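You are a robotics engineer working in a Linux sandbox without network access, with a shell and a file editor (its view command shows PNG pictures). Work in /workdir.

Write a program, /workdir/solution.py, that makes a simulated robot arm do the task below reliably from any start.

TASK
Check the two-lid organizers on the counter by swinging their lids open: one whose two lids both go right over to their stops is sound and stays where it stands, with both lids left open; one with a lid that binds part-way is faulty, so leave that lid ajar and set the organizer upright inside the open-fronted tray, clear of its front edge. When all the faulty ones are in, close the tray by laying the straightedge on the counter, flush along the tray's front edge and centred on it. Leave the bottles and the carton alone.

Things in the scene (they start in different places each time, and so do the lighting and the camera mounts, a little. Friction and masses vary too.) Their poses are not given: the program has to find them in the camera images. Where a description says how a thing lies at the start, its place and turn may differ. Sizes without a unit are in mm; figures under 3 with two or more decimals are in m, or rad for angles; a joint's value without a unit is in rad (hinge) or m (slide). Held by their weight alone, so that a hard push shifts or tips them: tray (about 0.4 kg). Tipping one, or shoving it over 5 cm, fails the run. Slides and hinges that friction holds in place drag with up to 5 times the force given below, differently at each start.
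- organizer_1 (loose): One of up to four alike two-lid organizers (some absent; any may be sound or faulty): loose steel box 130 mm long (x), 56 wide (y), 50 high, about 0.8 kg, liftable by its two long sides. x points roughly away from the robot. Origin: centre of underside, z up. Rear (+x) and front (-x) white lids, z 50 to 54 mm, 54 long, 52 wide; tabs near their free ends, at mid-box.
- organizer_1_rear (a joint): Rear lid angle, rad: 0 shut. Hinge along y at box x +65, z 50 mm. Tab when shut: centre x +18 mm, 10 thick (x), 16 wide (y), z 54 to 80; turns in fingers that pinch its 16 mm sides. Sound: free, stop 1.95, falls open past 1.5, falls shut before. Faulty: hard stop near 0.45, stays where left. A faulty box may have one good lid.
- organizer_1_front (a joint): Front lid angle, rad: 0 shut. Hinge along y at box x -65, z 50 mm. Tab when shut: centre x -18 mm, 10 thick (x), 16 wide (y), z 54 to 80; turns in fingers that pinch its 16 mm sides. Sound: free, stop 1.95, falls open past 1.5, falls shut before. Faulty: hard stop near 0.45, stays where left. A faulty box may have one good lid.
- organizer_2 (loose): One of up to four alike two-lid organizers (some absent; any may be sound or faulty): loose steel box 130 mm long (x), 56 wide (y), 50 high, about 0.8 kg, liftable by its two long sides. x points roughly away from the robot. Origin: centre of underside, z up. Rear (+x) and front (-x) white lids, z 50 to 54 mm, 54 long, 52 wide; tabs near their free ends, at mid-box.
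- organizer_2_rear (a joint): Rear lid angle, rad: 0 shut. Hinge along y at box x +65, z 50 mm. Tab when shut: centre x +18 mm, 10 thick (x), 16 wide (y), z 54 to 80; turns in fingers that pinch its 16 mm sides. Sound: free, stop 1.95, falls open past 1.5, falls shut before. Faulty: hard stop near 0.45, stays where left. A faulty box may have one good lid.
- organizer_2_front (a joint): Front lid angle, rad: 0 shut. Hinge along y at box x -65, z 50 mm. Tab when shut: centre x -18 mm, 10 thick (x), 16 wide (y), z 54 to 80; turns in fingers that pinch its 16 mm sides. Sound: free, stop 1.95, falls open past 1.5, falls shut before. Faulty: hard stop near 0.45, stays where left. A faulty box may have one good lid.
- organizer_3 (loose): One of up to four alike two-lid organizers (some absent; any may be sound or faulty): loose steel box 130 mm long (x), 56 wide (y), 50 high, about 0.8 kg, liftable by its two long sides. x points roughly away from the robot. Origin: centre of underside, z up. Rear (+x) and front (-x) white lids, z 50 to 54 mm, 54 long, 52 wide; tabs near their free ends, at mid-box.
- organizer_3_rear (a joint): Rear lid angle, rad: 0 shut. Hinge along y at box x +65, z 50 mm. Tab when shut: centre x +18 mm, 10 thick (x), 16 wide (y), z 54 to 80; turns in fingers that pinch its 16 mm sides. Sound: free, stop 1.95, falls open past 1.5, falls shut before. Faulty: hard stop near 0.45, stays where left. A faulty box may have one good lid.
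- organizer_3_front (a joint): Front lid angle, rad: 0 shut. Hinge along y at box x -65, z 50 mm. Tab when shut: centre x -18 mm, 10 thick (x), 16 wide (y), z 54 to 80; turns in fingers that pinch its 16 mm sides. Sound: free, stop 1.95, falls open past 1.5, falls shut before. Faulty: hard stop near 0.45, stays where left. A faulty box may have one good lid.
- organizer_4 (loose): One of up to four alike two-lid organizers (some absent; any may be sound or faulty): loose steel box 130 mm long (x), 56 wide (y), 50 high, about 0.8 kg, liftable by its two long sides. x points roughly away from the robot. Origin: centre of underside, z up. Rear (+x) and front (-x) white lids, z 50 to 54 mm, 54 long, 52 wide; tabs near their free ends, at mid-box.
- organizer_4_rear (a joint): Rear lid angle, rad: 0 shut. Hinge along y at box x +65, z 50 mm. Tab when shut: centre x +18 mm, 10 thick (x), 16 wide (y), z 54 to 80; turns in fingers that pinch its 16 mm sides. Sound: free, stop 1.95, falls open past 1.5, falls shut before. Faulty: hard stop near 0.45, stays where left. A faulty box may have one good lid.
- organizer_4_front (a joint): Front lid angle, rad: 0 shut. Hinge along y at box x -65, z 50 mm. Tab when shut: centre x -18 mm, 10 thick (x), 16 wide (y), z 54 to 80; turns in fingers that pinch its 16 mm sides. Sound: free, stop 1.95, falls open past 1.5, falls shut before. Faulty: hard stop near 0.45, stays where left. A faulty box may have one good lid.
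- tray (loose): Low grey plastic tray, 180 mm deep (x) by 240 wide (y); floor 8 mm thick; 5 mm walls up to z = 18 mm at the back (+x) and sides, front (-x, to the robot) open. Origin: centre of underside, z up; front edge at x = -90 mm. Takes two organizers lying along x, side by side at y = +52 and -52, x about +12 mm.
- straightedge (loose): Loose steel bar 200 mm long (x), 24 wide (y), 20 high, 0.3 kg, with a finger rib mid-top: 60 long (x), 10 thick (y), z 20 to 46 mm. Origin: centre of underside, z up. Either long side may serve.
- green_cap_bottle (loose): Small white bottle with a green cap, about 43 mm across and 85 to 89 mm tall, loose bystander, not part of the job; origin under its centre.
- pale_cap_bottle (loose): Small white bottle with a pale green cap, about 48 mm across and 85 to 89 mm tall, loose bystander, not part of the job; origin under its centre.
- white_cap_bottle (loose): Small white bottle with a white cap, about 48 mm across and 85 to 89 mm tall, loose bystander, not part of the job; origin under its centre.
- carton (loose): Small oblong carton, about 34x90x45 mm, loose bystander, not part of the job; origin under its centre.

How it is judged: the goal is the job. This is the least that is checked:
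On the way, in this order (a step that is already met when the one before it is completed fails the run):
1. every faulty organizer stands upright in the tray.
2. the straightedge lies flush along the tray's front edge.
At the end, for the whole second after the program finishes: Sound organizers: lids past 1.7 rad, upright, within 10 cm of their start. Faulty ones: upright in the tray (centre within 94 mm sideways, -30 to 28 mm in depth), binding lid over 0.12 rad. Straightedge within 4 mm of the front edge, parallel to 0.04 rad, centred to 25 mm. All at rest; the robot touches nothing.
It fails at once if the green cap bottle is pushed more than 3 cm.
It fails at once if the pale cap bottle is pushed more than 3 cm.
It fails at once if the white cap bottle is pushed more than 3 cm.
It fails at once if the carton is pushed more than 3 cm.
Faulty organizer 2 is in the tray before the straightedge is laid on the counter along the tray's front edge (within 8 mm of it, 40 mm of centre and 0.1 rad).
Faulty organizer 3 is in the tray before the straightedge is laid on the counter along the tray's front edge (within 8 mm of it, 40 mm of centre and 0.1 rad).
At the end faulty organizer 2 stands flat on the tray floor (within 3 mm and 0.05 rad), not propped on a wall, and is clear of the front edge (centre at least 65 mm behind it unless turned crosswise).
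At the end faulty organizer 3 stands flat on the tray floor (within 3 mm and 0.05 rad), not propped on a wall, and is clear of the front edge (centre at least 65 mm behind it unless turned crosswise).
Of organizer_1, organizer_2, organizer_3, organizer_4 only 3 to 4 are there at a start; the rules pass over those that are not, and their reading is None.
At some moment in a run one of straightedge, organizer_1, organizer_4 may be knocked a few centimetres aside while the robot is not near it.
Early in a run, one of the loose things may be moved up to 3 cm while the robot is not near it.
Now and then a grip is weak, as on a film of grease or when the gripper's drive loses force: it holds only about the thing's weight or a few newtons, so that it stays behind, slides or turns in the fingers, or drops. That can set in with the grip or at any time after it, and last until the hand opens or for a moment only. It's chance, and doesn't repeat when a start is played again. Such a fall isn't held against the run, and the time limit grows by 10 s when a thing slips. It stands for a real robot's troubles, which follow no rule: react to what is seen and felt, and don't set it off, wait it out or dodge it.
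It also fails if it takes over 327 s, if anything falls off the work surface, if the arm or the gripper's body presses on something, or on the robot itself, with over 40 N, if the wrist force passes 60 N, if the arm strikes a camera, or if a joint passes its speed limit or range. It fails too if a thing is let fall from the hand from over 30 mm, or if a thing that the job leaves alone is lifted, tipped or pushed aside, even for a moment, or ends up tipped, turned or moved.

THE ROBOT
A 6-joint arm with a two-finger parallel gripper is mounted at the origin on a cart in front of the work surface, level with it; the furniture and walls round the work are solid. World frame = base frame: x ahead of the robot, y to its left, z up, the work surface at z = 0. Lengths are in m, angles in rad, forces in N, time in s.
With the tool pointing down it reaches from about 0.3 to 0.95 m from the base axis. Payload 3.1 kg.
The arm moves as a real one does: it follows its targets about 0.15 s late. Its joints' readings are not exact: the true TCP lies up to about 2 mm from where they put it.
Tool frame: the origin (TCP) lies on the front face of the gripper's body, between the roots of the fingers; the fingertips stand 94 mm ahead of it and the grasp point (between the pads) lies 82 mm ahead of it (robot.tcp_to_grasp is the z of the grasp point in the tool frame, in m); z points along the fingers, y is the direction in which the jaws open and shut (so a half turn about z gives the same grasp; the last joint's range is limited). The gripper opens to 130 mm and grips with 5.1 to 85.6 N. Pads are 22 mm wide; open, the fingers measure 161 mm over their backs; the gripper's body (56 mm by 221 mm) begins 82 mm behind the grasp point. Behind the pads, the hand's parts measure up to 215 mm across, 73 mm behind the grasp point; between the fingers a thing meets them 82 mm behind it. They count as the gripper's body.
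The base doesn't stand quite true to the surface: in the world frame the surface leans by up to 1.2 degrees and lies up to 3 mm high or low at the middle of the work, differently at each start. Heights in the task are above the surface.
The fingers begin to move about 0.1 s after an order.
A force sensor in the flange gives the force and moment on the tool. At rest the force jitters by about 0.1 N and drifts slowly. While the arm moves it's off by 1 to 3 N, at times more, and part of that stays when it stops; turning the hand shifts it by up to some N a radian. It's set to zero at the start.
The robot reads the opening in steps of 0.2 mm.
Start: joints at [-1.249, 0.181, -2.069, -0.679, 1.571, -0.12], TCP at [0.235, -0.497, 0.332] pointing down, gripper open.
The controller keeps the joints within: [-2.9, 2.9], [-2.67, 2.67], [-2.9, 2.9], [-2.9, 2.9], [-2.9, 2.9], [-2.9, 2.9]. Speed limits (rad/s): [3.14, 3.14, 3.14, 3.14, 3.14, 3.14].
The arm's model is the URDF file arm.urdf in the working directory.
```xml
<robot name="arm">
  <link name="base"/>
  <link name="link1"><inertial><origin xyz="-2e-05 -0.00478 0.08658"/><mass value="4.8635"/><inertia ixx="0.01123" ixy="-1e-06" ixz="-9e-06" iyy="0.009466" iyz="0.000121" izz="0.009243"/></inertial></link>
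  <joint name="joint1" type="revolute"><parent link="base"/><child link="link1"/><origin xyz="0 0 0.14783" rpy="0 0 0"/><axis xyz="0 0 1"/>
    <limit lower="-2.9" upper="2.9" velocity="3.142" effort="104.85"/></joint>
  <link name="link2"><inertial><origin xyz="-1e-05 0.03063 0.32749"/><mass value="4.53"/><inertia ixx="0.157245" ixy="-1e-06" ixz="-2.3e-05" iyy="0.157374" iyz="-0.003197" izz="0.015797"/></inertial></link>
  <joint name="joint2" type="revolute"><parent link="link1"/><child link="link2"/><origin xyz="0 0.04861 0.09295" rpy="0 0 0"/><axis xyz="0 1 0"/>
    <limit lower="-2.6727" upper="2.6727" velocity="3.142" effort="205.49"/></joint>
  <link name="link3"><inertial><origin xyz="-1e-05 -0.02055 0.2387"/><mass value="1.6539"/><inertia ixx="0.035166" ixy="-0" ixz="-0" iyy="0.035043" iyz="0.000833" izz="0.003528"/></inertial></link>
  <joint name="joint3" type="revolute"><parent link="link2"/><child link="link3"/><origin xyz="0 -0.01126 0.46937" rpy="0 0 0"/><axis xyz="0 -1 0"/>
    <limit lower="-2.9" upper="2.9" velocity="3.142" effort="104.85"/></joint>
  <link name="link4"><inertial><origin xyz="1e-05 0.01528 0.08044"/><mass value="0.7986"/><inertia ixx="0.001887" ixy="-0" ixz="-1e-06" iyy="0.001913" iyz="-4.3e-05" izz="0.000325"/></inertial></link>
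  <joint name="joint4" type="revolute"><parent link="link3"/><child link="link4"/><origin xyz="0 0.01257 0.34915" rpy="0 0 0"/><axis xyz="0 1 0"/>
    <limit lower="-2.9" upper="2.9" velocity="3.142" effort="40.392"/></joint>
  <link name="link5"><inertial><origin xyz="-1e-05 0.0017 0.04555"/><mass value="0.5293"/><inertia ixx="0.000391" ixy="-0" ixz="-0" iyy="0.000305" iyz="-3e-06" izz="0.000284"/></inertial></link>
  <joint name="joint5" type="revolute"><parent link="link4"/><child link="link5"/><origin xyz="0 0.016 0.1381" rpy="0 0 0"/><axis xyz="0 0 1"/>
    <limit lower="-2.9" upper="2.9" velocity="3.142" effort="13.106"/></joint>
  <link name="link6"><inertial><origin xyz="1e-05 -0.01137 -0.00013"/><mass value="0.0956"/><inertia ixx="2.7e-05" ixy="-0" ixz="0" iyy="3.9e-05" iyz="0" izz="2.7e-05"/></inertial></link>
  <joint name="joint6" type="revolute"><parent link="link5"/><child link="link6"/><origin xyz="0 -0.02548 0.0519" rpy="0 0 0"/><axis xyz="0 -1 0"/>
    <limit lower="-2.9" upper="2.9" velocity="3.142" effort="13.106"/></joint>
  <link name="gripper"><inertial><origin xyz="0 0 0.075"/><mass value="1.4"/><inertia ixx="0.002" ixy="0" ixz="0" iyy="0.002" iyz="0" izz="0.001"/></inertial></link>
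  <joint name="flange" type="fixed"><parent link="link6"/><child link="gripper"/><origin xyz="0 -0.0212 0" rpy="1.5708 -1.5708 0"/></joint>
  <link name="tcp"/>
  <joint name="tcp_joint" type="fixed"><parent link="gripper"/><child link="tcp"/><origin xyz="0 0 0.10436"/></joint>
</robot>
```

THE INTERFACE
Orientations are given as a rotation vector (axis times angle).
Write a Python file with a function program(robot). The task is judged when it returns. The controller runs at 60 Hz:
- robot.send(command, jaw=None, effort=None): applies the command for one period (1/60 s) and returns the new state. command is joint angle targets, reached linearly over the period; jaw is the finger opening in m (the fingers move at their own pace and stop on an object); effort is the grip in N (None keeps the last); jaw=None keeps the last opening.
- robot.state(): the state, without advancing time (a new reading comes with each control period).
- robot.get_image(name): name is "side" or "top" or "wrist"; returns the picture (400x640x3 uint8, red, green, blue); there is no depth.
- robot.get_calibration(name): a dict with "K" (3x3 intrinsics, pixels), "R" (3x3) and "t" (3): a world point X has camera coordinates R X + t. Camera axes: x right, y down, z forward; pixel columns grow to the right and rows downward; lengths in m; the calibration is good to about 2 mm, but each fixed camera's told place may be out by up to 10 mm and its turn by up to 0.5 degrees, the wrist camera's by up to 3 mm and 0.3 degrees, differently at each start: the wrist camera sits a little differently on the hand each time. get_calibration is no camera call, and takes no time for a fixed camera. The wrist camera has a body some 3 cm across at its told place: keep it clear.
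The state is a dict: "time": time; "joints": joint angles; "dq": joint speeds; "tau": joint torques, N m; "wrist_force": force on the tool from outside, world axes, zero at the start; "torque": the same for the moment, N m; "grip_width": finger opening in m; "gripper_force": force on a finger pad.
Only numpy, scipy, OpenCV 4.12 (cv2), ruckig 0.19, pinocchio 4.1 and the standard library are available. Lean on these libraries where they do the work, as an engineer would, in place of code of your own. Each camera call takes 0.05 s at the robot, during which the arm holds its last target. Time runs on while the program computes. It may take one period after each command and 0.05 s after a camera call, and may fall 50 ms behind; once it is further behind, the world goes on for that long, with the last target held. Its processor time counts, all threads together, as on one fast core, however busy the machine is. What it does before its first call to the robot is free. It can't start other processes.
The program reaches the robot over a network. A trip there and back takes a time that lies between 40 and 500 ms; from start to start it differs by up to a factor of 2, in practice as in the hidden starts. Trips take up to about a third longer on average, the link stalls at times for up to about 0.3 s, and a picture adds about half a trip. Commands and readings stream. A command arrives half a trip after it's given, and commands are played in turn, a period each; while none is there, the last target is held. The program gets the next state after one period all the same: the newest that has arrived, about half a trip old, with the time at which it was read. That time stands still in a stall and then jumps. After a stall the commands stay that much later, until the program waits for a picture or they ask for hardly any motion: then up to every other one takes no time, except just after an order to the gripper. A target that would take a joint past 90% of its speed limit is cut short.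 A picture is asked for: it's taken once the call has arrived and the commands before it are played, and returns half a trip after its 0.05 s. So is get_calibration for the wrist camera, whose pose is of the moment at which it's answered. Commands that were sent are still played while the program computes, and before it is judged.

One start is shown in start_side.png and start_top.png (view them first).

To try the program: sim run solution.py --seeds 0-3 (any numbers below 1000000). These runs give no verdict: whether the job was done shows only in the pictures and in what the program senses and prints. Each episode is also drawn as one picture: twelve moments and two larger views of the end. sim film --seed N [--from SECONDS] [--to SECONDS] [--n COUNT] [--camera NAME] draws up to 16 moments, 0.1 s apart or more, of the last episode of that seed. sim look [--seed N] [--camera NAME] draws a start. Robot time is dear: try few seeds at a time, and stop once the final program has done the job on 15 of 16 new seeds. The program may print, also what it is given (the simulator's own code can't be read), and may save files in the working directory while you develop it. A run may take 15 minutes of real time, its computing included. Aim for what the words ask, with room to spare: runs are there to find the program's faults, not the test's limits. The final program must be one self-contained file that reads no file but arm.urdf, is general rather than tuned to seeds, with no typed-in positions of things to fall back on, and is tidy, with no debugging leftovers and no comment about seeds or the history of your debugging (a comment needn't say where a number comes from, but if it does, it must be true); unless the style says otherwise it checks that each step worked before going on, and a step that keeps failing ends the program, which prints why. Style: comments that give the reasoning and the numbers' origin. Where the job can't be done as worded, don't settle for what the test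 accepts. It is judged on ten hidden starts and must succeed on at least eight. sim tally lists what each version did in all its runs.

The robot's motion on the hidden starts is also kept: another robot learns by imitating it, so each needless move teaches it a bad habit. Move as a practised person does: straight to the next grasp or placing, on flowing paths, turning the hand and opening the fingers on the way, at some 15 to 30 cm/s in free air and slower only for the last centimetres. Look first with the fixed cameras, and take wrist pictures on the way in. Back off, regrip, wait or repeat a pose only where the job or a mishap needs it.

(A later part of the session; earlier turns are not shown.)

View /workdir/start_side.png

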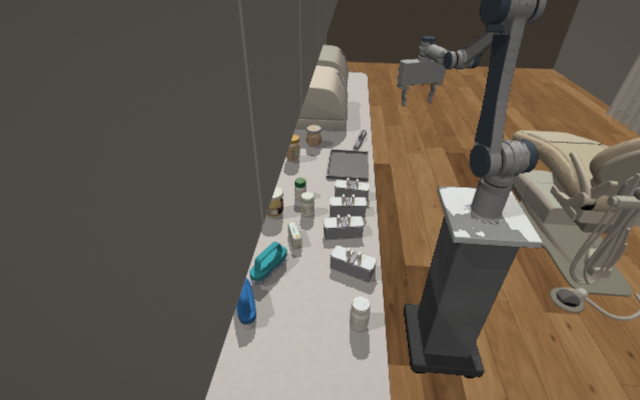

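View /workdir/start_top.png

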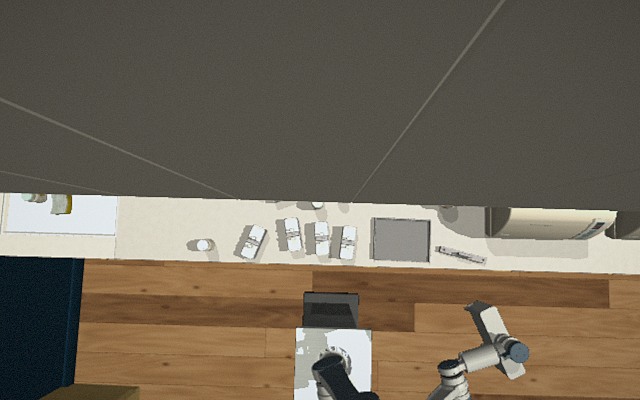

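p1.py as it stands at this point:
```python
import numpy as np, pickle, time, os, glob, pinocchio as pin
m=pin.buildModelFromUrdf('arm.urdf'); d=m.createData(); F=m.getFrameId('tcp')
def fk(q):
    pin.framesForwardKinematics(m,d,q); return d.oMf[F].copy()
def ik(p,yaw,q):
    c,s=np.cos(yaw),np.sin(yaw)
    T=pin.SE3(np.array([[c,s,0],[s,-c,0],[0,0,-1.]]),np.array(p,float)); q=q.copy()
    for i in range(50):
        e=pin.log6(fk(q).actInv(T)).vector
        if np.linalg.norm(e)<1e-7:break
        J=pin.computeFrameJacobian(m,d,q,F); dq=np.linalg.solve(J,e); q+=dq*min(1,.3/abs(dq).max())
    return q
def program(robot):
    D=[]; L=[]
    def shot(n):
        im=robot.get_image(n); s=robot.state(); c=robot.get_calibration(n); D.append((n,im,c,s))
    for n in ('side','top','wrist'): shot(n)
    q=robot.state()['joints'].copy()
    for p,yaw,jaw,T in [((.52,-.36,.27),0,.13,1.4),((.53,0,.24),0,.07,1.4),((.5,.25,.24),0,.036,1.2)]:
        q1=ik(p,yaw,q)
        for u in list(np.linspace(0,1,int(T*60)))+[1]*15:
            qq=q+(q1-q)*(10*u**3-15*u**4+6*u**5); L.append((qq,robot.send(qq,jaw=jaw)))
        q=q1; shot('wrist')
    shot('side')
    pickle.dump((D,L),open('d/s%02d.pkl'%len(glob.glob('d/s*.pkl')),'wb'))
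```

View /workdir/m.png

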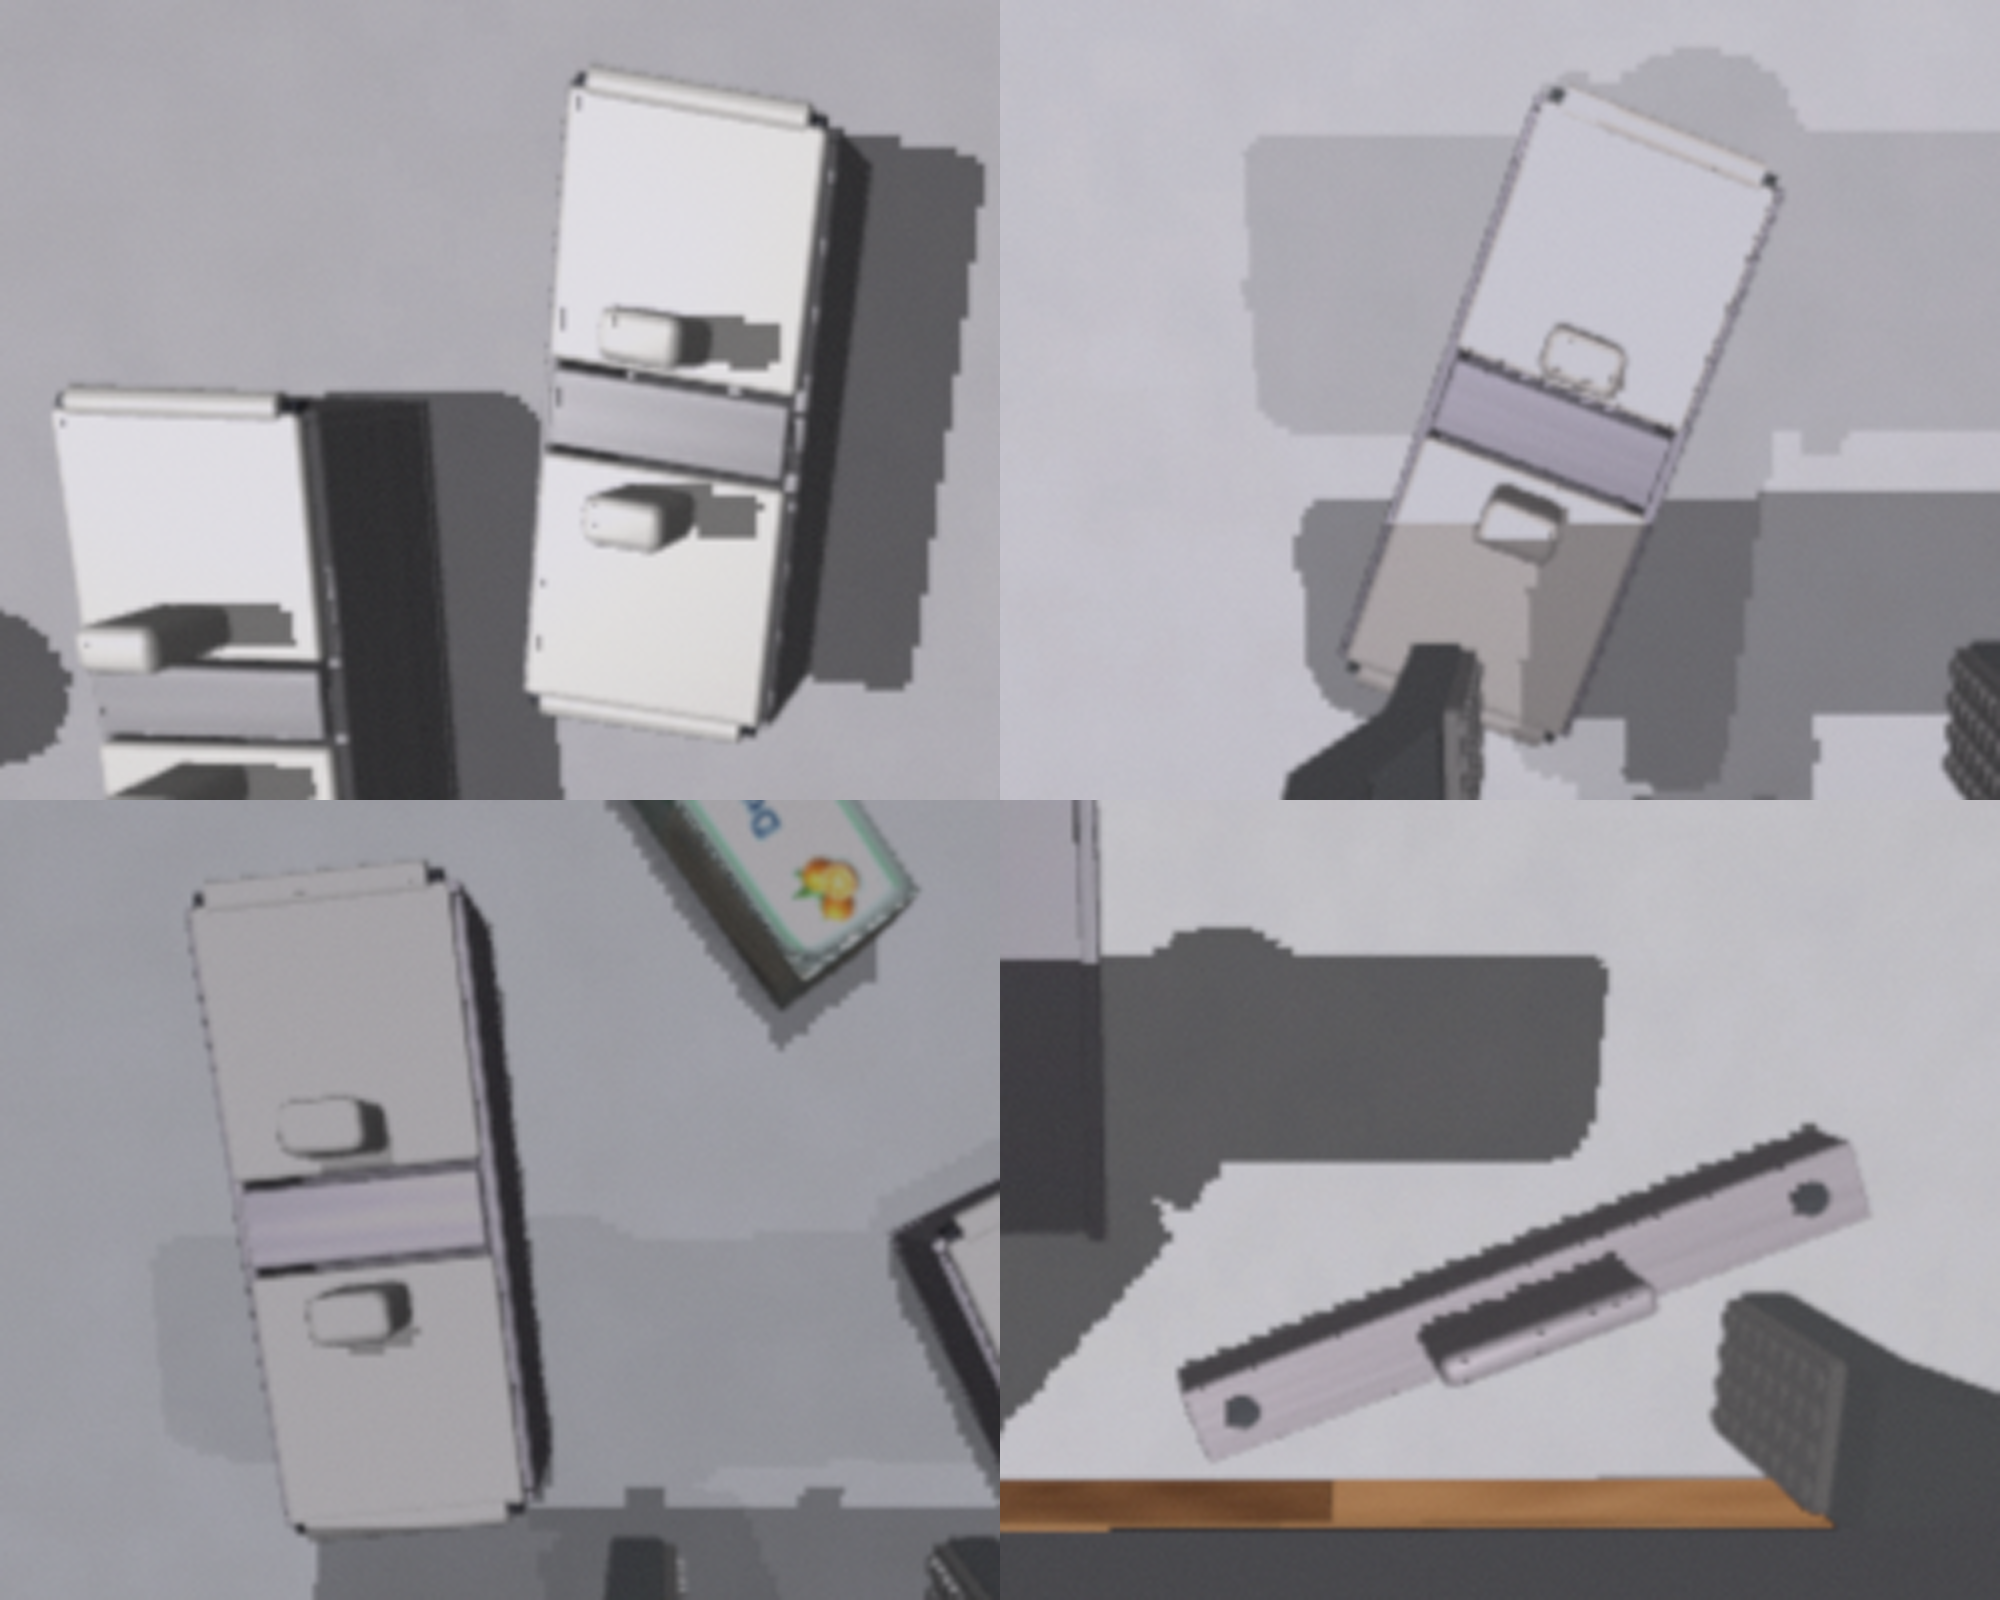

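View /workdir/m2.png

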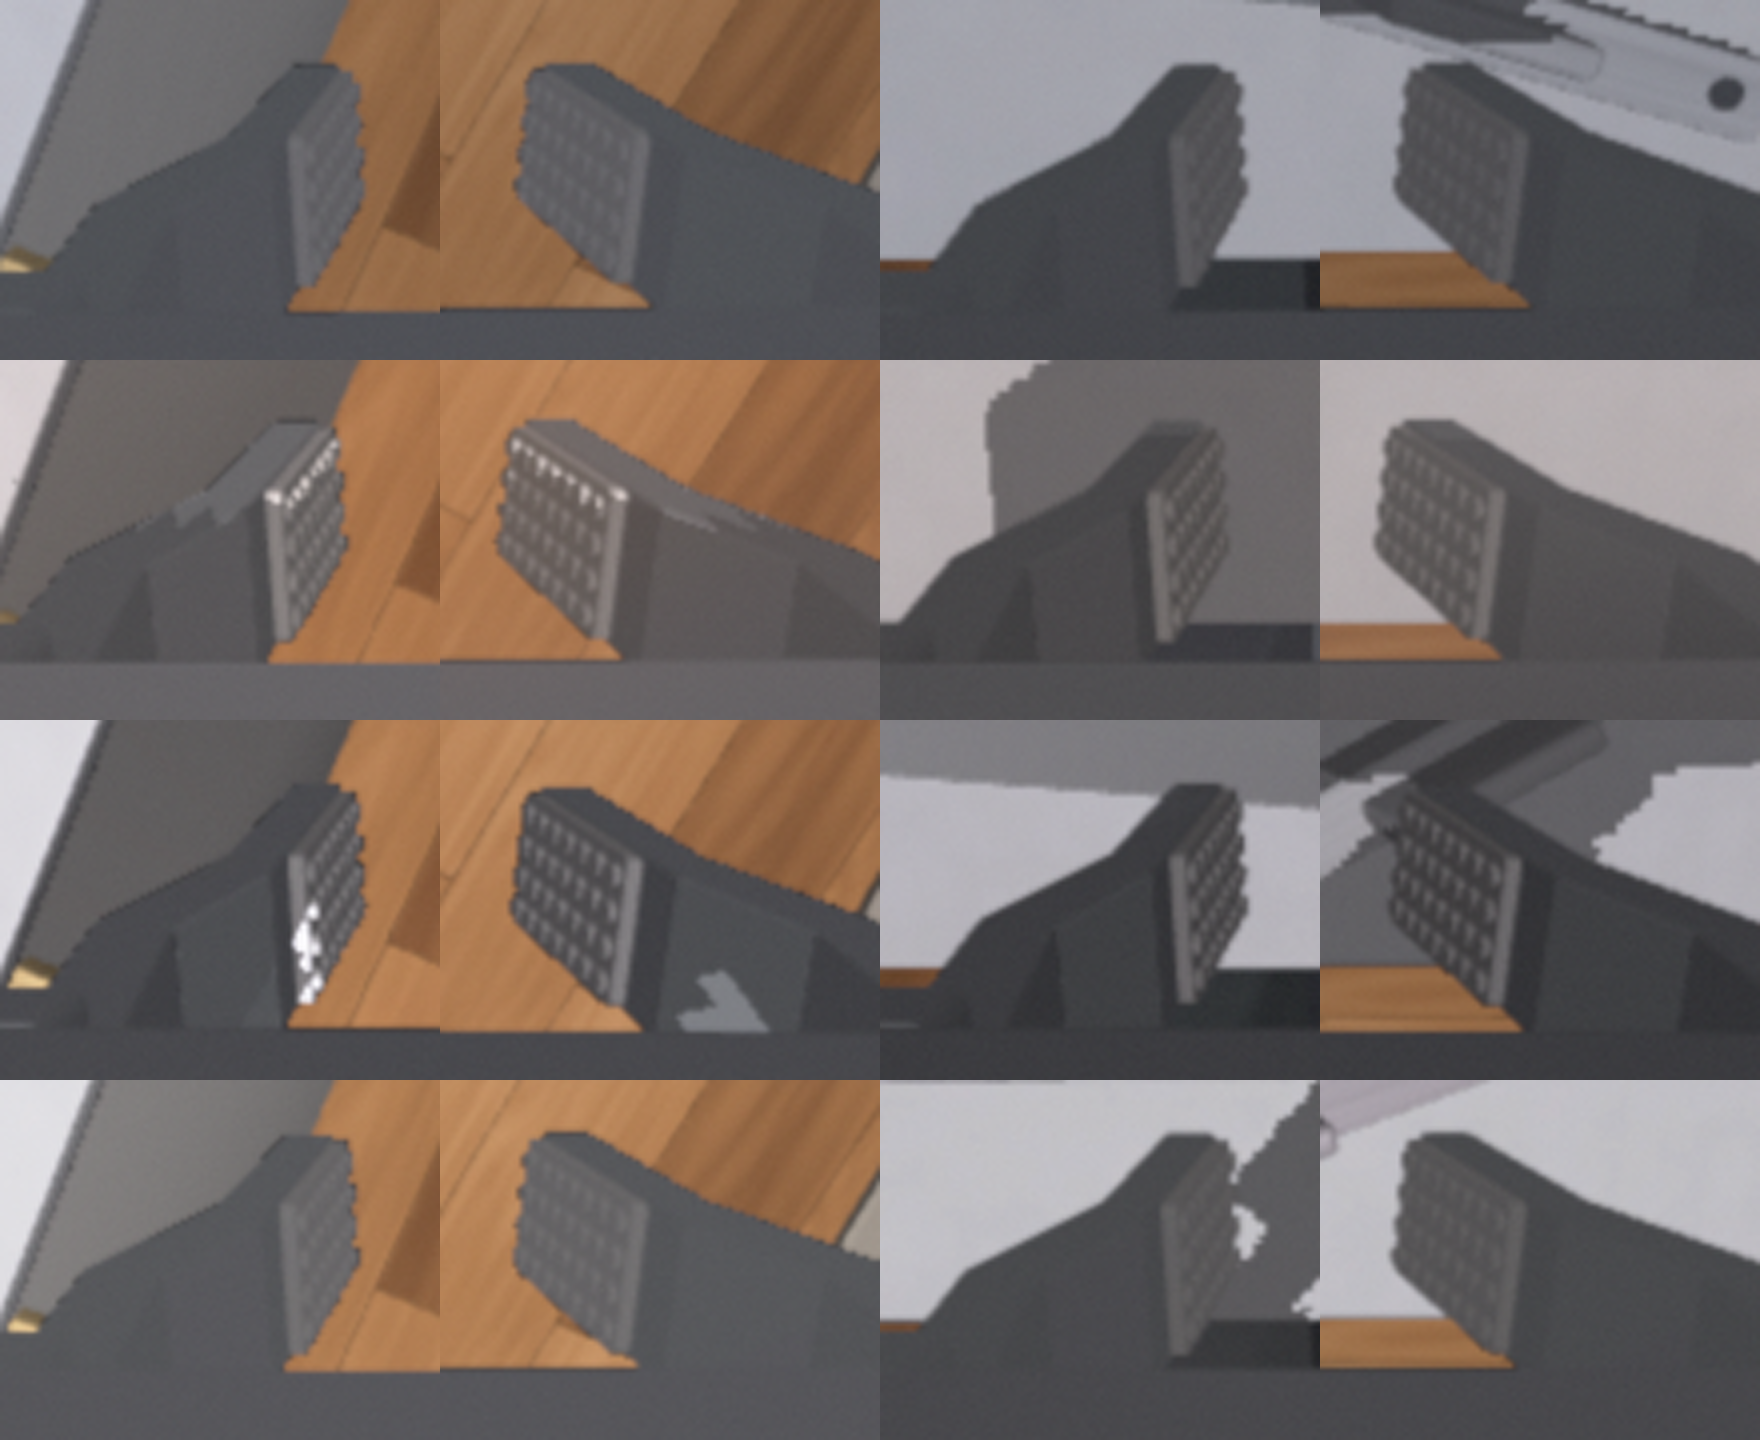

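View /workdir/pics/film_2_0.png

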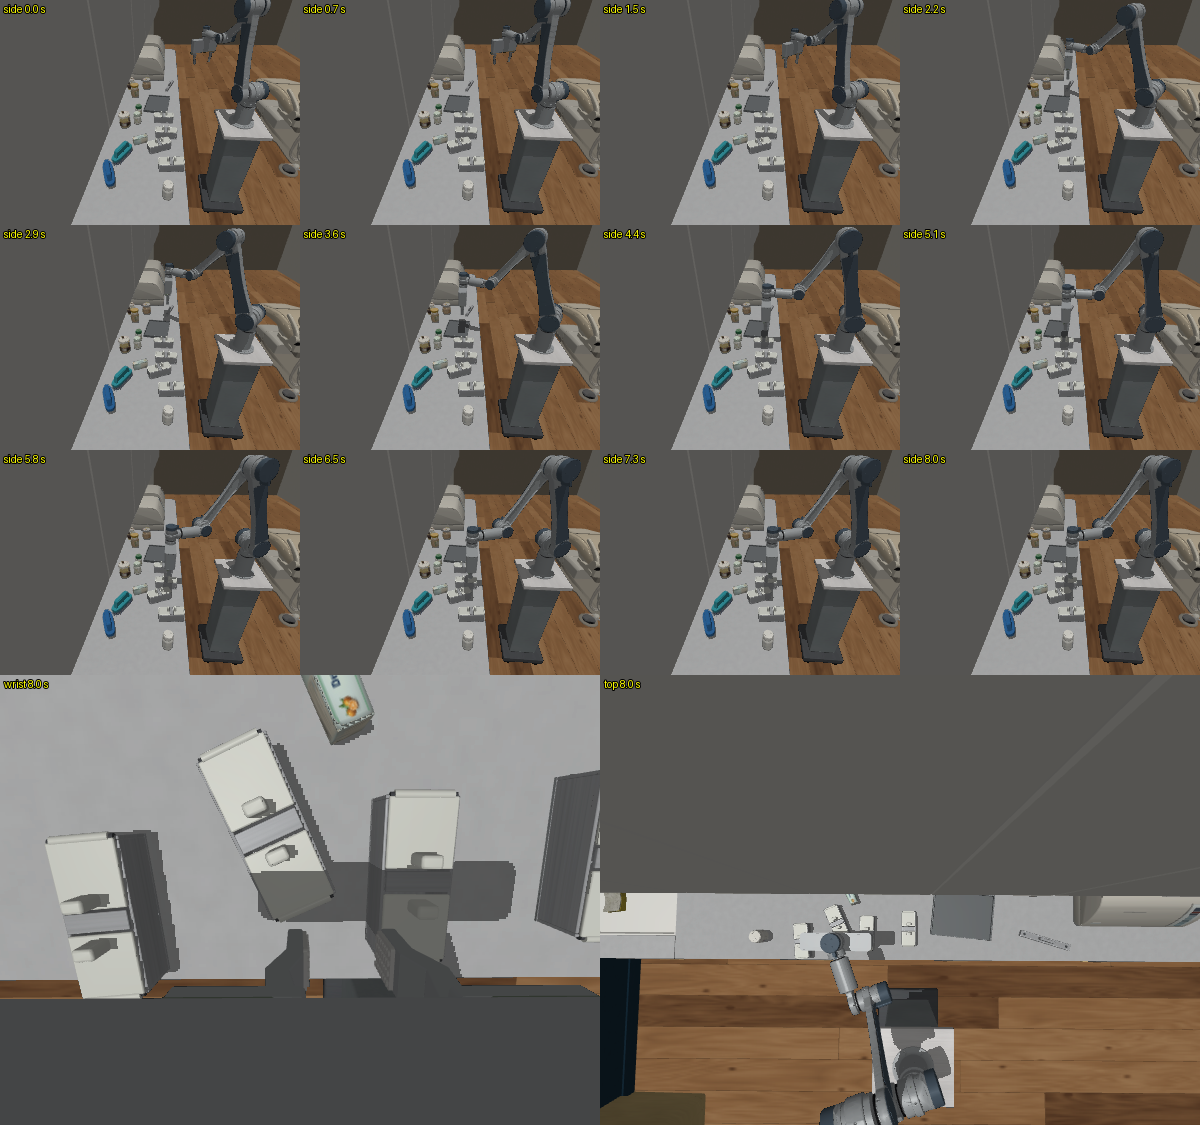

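```bash
cd /workdir; cat > a3.py <<'E'
import numpy as np,pickle,cv2
from p1 import fk
np.set_printoptions(precision=1,suppress=True,linewidth=150)
DD=[pickle.load(open(f'd/s{i:02d}.pkl','rb'))[0] for i in range(8)]
n,im,c,s=DD[0][2]; T=fk(s['joints']); Rc=T.rotation.T@c['R'].T; pc=T.rotation.T@(-c['R'].T@c['t']-T.translation); K=c['K']
def un(u,v,ax,val):
    r=Rc@np.linalg.inv(K)@[u,v,1]; return 1000*(pc+r*(val-pc[ax])/r[ax])
# seed 0 coordinates from the zoom
for p in [(295,65),(340,65),(228,137),(92,207),(45,263)]: print('L',un(160+p[0]/4-.4,210+p[1]/4-.4,0,.011))
for p in [(535,65),(595,65),(700,130),(880,192)]: print('R',un(450+(p[0]-440)/4-.4,210+p[1]/4-.4,0,.011))
print(un(160+362/4,210+195/4,2,.094),un(160+310/4,210+288/4,0,-.011),un(450+(517-440)/4,210+190/4,2,.094),un(450+(625-440)/4,210+288/4,0,-.011))
print(un(320,210+310/4,2,0),un(320,210+310/4,0,.028))
cv2.imwrite('m.png',np.vstack([cv2.resize(DD[i][k][1][200:330,:,::-1],None,fx=3,fy=3,interpolation=cv2.INTER_CUBIC) for i,k in((0,2),(4,2),(5,3),(5,4),(5,5))]))
E
python3 a3.py
```

View /workdir/m.png

```text
L [ 11.  -72.5  85.2]
L [ 11.  -66.1  85.2]
L [ 11.  -72.6  56.8]
L [ 11.  -80.1  36.5]
L [ 11.  -79.   23.7]
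R [11.  64.1 85.3]
R [11.  72.7 85.3]
R [11.  72.1 59.2]
R [11.  80.2 40.4]
[-12.9 -65.9  94. ] [-11.  -64.9  60.6] [-12.1  68.2  94. ] [-11.   66.6  60.6]
[ 18.9 -22.4   0. ] [ 28.  -22.2 -16.8]
```

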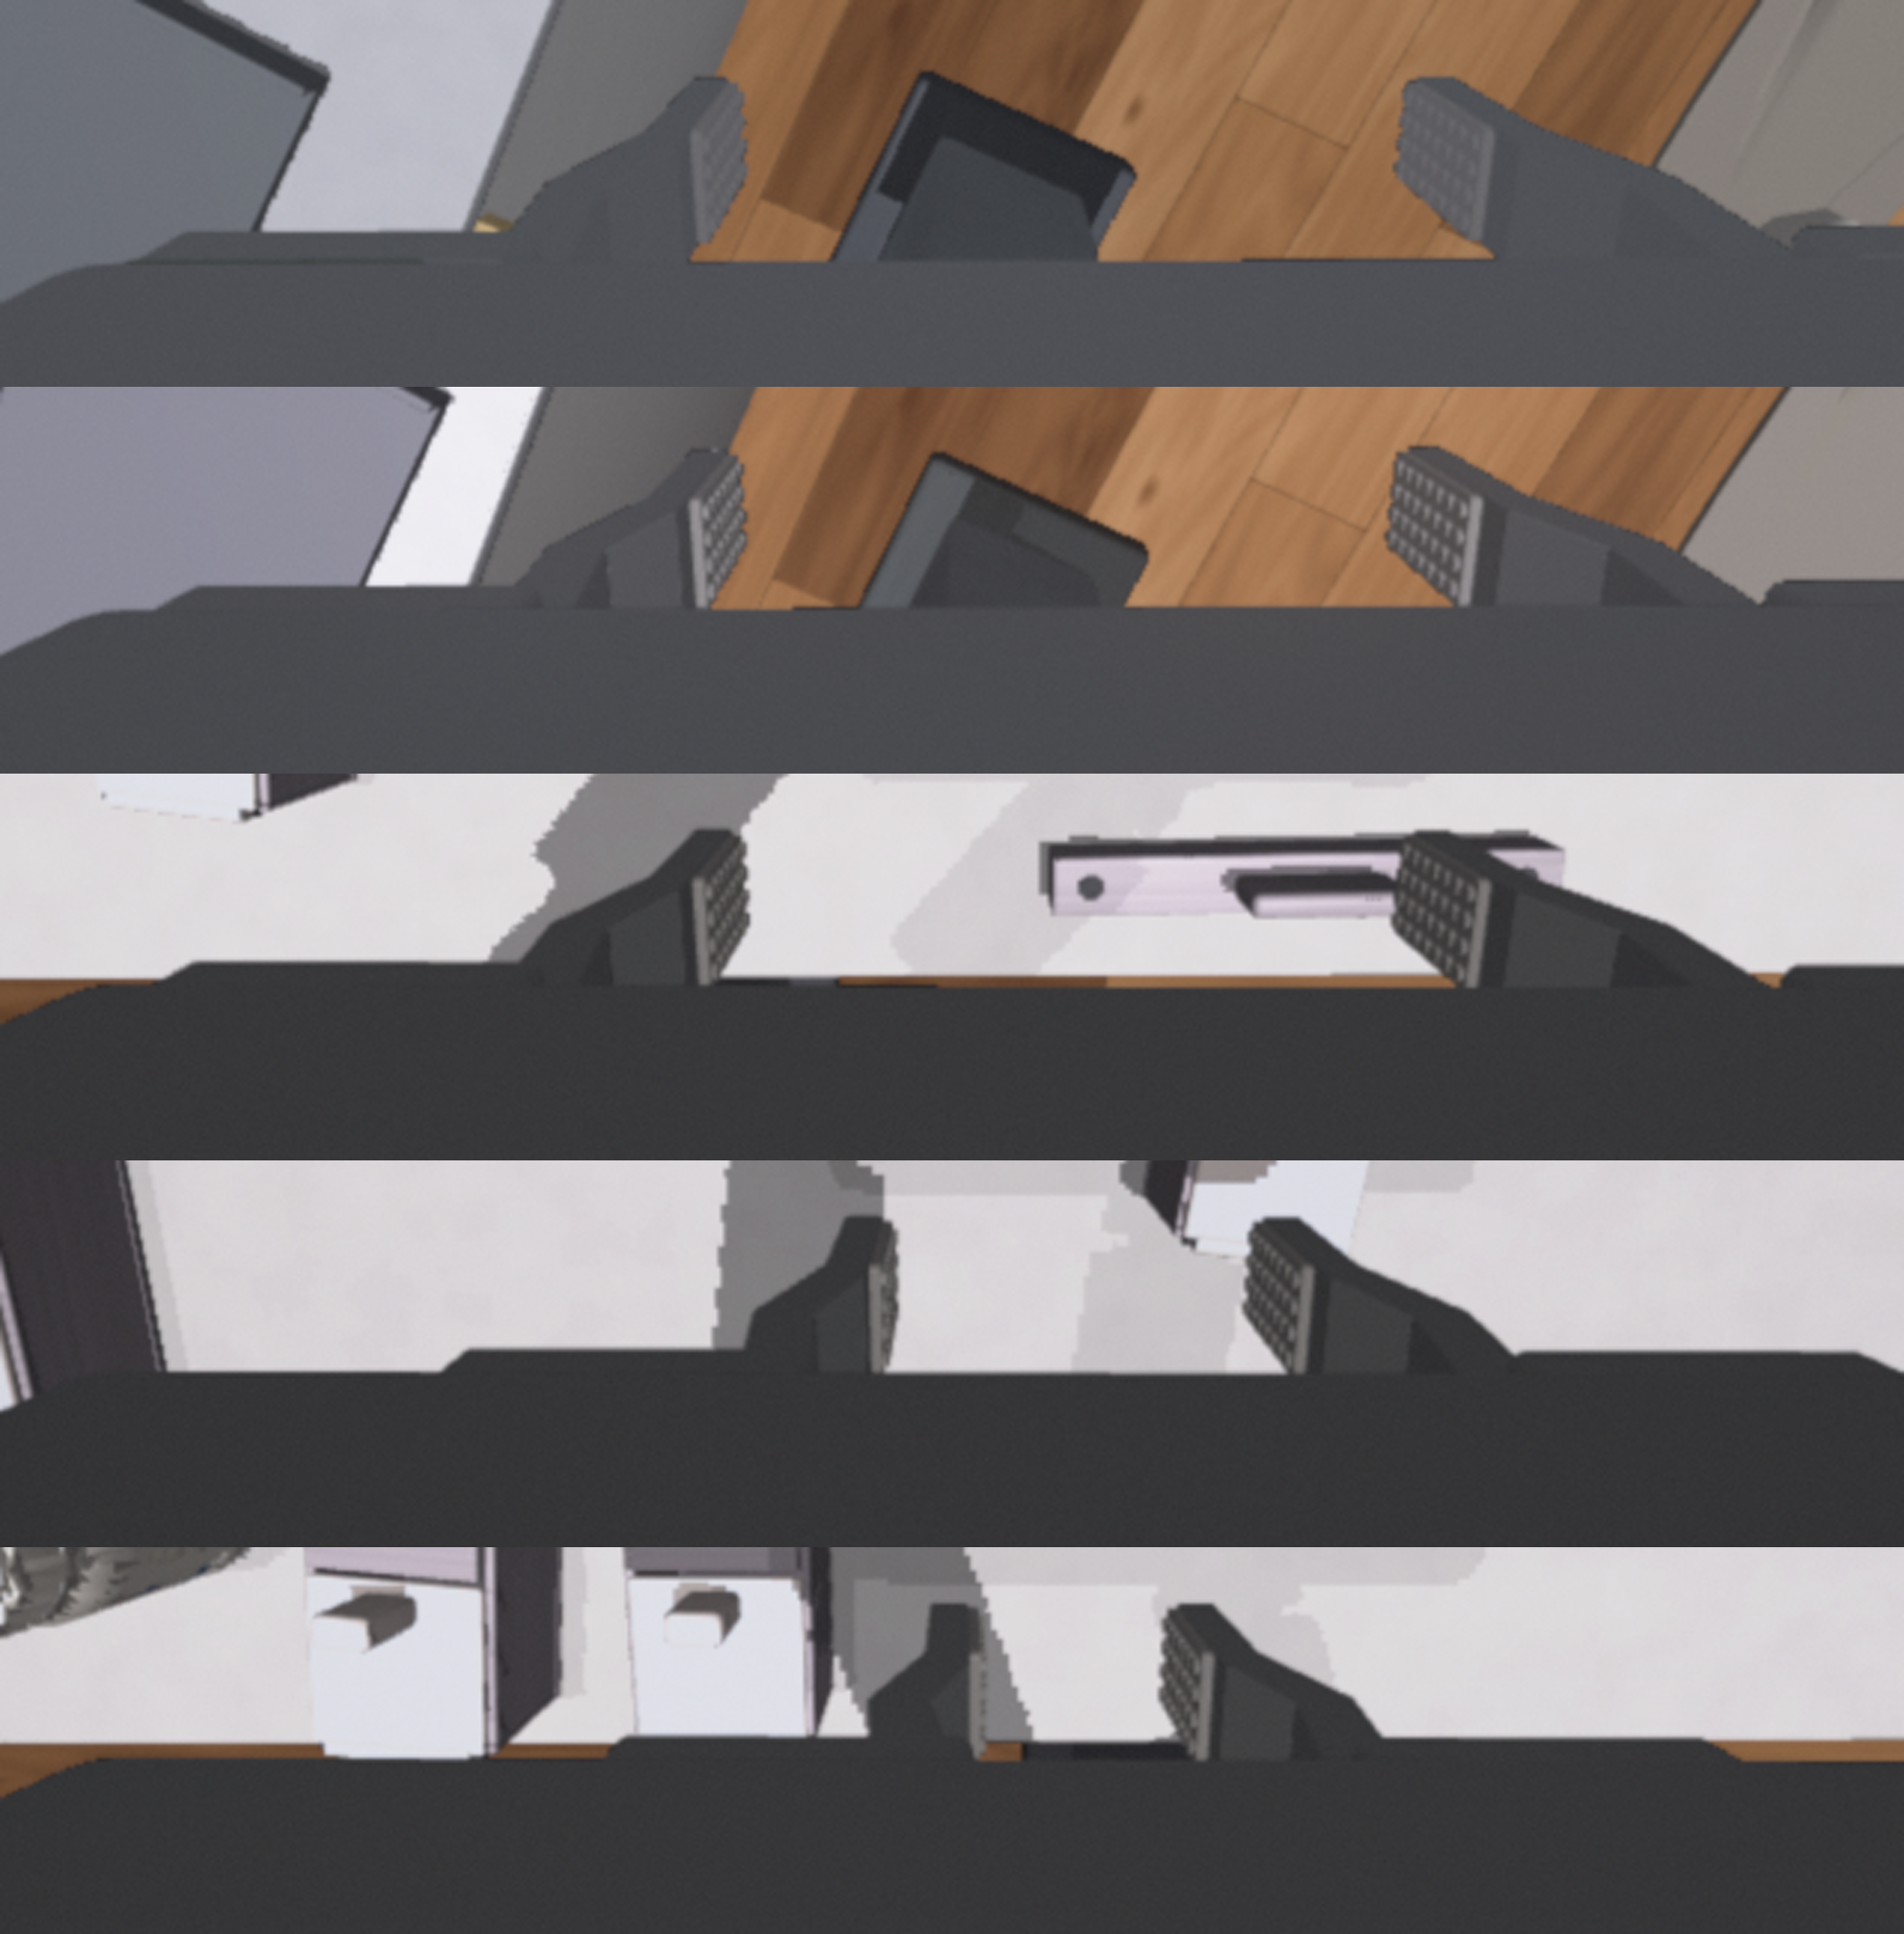

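```bash
cd /workdir; cat > a4.py <<'E'
import numpy as np,pickle,cv2
from p1 import fk
from scipy.optimize import least_squares
from scipy.spatial.transform import Rotation as Ro
np.set_printoptions(precision=2,suppress=True,linewidth=170)
DD=[pickle.load(open(f'd/s{i:02d}.pkl','rb'))[0] for i in range(8)]
n,im,c,s=DD[0][2]; T=fk(s['joints']); Rc=T.rotation.T@c['R'].T; pc=1000*T.rotation.T@(-c['R'].T@c['t']-T.translation); K=c['K']
def segs(p,w):
    xt,t1,z2,t3,z3,xb,d,xl,zt=p; out=[]
    for s in (-1,1):
        h=w/2; P=lambda x,t,z:np.array([x,s*(h+t),z])
        out+=[(P(xt,2,zt),P(xt,t1,zt),1),(P(xt,t1,zt),P(xt,t1,z2),3),(P(xt,t1,z2),P(xt,t3,z3),4),(P(xt,t3,z3),P(xt,t3,z3-10),2),(P(xt-2,d,zt),P(-xt+2,d,zt),2)]
        if w>100 or s>0: out+=[(P(-xl,d,zt),P(-xl,d,zt-18),2)]
    out+=[(np.array([xb,-w/4,0]),np.array([xb,w/4,0]),8)]
    A=[];B=[]
    for a,b,n in out:
        u=np.linspace(.1,.9,n+1)[:,None]; q=a+(b-a)*u; A+=list(q[:-1]);B+=list(q[1:])
    return np.array(A),np.array(B)
def proj(X,o):
    R=Ro.from_rotvec(np.radians(o[3:])).as_matrix()@Rc
    Y=(X-pc-o[:3])@R@K.T; return Y[:,:2]/Y[:,2:]
p=np.array([11,8,66,15.5,47,20,0,11,94.]); O=np.zeros((8,6)); O[:,0]=[2.5,1.5,2.5,2,-2,-2.5,0,0]
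for it,reach in enumerate([9,7,5,4,3,3,2,2,2]):
    M=[]
    for i in range(8):
        for k in (2,3,4,5):
            im=DD[i][k][1].astype(np.float32); w=DD[i][k][3]['grip_width']*1000
            A,B=segs(p,w); a,b=proj(A,O[i]),proj(B,O[i]); t=b-a; nn=np.c_[-t[:,1],t[:,0]]/np.linalg.norm(t,axis=1)[:,None]
            S=np.arange(-reach,reach+.01,.25); L=np.linspace(0,1,7)
            G=a[:,None,None]+t[:,None,None]*L[None,None,:,None]+nn[:,None,None]*S[None,:,None,None]
            G=G.reshape(len(a),-1,2).astype(np.float32)
            V=cv2.remap(im,G[...,0],G[...,1],cv2.INTER_CUBIC).reshape(len(a),len(S),7,3).mean(2)
            g=np.linalg.norm(V[:,4:]-V[:,:-4],axis=2); j=g.argmax(1); ok=(g.max(1)>15)&(j>0)&(j<g.shape[1]-1)
            M.append((i,w,(a+b)/2+nn*S[2:-2][j][:,None],nn,ok))
    def res(x):
        pp=x[:9];OO=x[9:].reshape(8,6); r=[]
        for i,w,tg,nn,ok in M:
            A,B=segs(pp,w); r.append((((proj((A+B)/2,OO[i])-tg)*nn).sum(1))[ok]/.4)
        r.append((OO/[1.7,1.7,1.7,.17,.17,.17]).ravel()); r.append([(pp[0]-11)/.5,(pp[8]-94)/.3])
        return np.concatenate(r)
    r=least_squares(res,np.r_[p,O.ravel()],loss='soft_l1',max_nfev=8); p=r.x[:9];O=r.x[9:].reshape(8,6)
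    print(p,np.median(abs(r.fun))*.4)
print(O,O.mean(0))
ims=[]
for i,k in((0,2),(4,2),(5,3),(5,4),(6,5),(7,3)):
    im=cv2.resize(DD[i][k][1][:,:,::-1],None,fx=4,fy=4,interpolation=cv2.INTER_CUBIC)
    A,B=segs(p,DD[i][k][3]['grip_width']*1000)
    for a,b in zip(proj(A,O[i]),proj(B,O[i])): cv2.line(im,tuple(((a+.5)*4).astype(int)),tuple(((b+.5)*4).astype(int)),(0,255,0),1)
    ims.append(im[850:1170,600:2450])
cv2.imwrite('m.png',np.vstack(ims))
E
time python3 a4.py
```

View /workdir/m.png

```text
[10.75  9.25 65.87 16.3  46.82 20.91  0.72 10.63 93.54] 0.5392424336640026
[10.82 10.15 64.25 17.26 44.79 21.5   0.42  9.83 92.64] 0.17752970427516934
[10.8  10.11 65.38 17.35 45.86 22.34  0.33  9.86 93.84] 0.17431707681808417
[10.8  10.08 65.4  17.31 45.95 22.36  0.31  9.85 93.83] 0.22276061775411896
[10.8  10.09 65.38 17.31 46.04 22.38  0.3   9.84 93.82] 0.23214358892129208
[10.8  10.09 65.4  17.33 45.92 22.37  0.3   9.84 93.8 ] 0.2321085787551132
[10.83 10.11 65.23 17.32 45.89 22.29  0.38  9.87 93.84] 0.21814406747196316
[10.82 10.13 65.24 17.34 45.81 22.27  0.39  9.89 93.84] 0.22713768765003906
[10.81 10.12 65.26 17.33 45.87 22.27  0.38  9.88 93.83] 0.2243179072198654
[[ 1.92 -0.87  2.97 -0.15 -0.12  0.11]
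 [ 1.33  2.47  2.42 -0.01 -0.06  0.13]
 [ 2.67  0.05  1.82  0.15 -0.2  -0.12]
 [-0.16  0.3   3.07 -0.01  0.04  0.09]
 [-0.81  0.45 -0.81  0.02  0.06  0.18]
 [-2.13 -0.04  0.52  0.17  0.   -0.06]
 [ 0.4  -0.48  4.11 -0.   -0.08  0.13]
 [ 0.08  1.44  2.53  0.09  0.03  0.15]] [ 0.41  0.42  2.08  0.03 -0.04  0.08]

real	0m23.504s
user	0m30.657s
sys	0m0.268s
```

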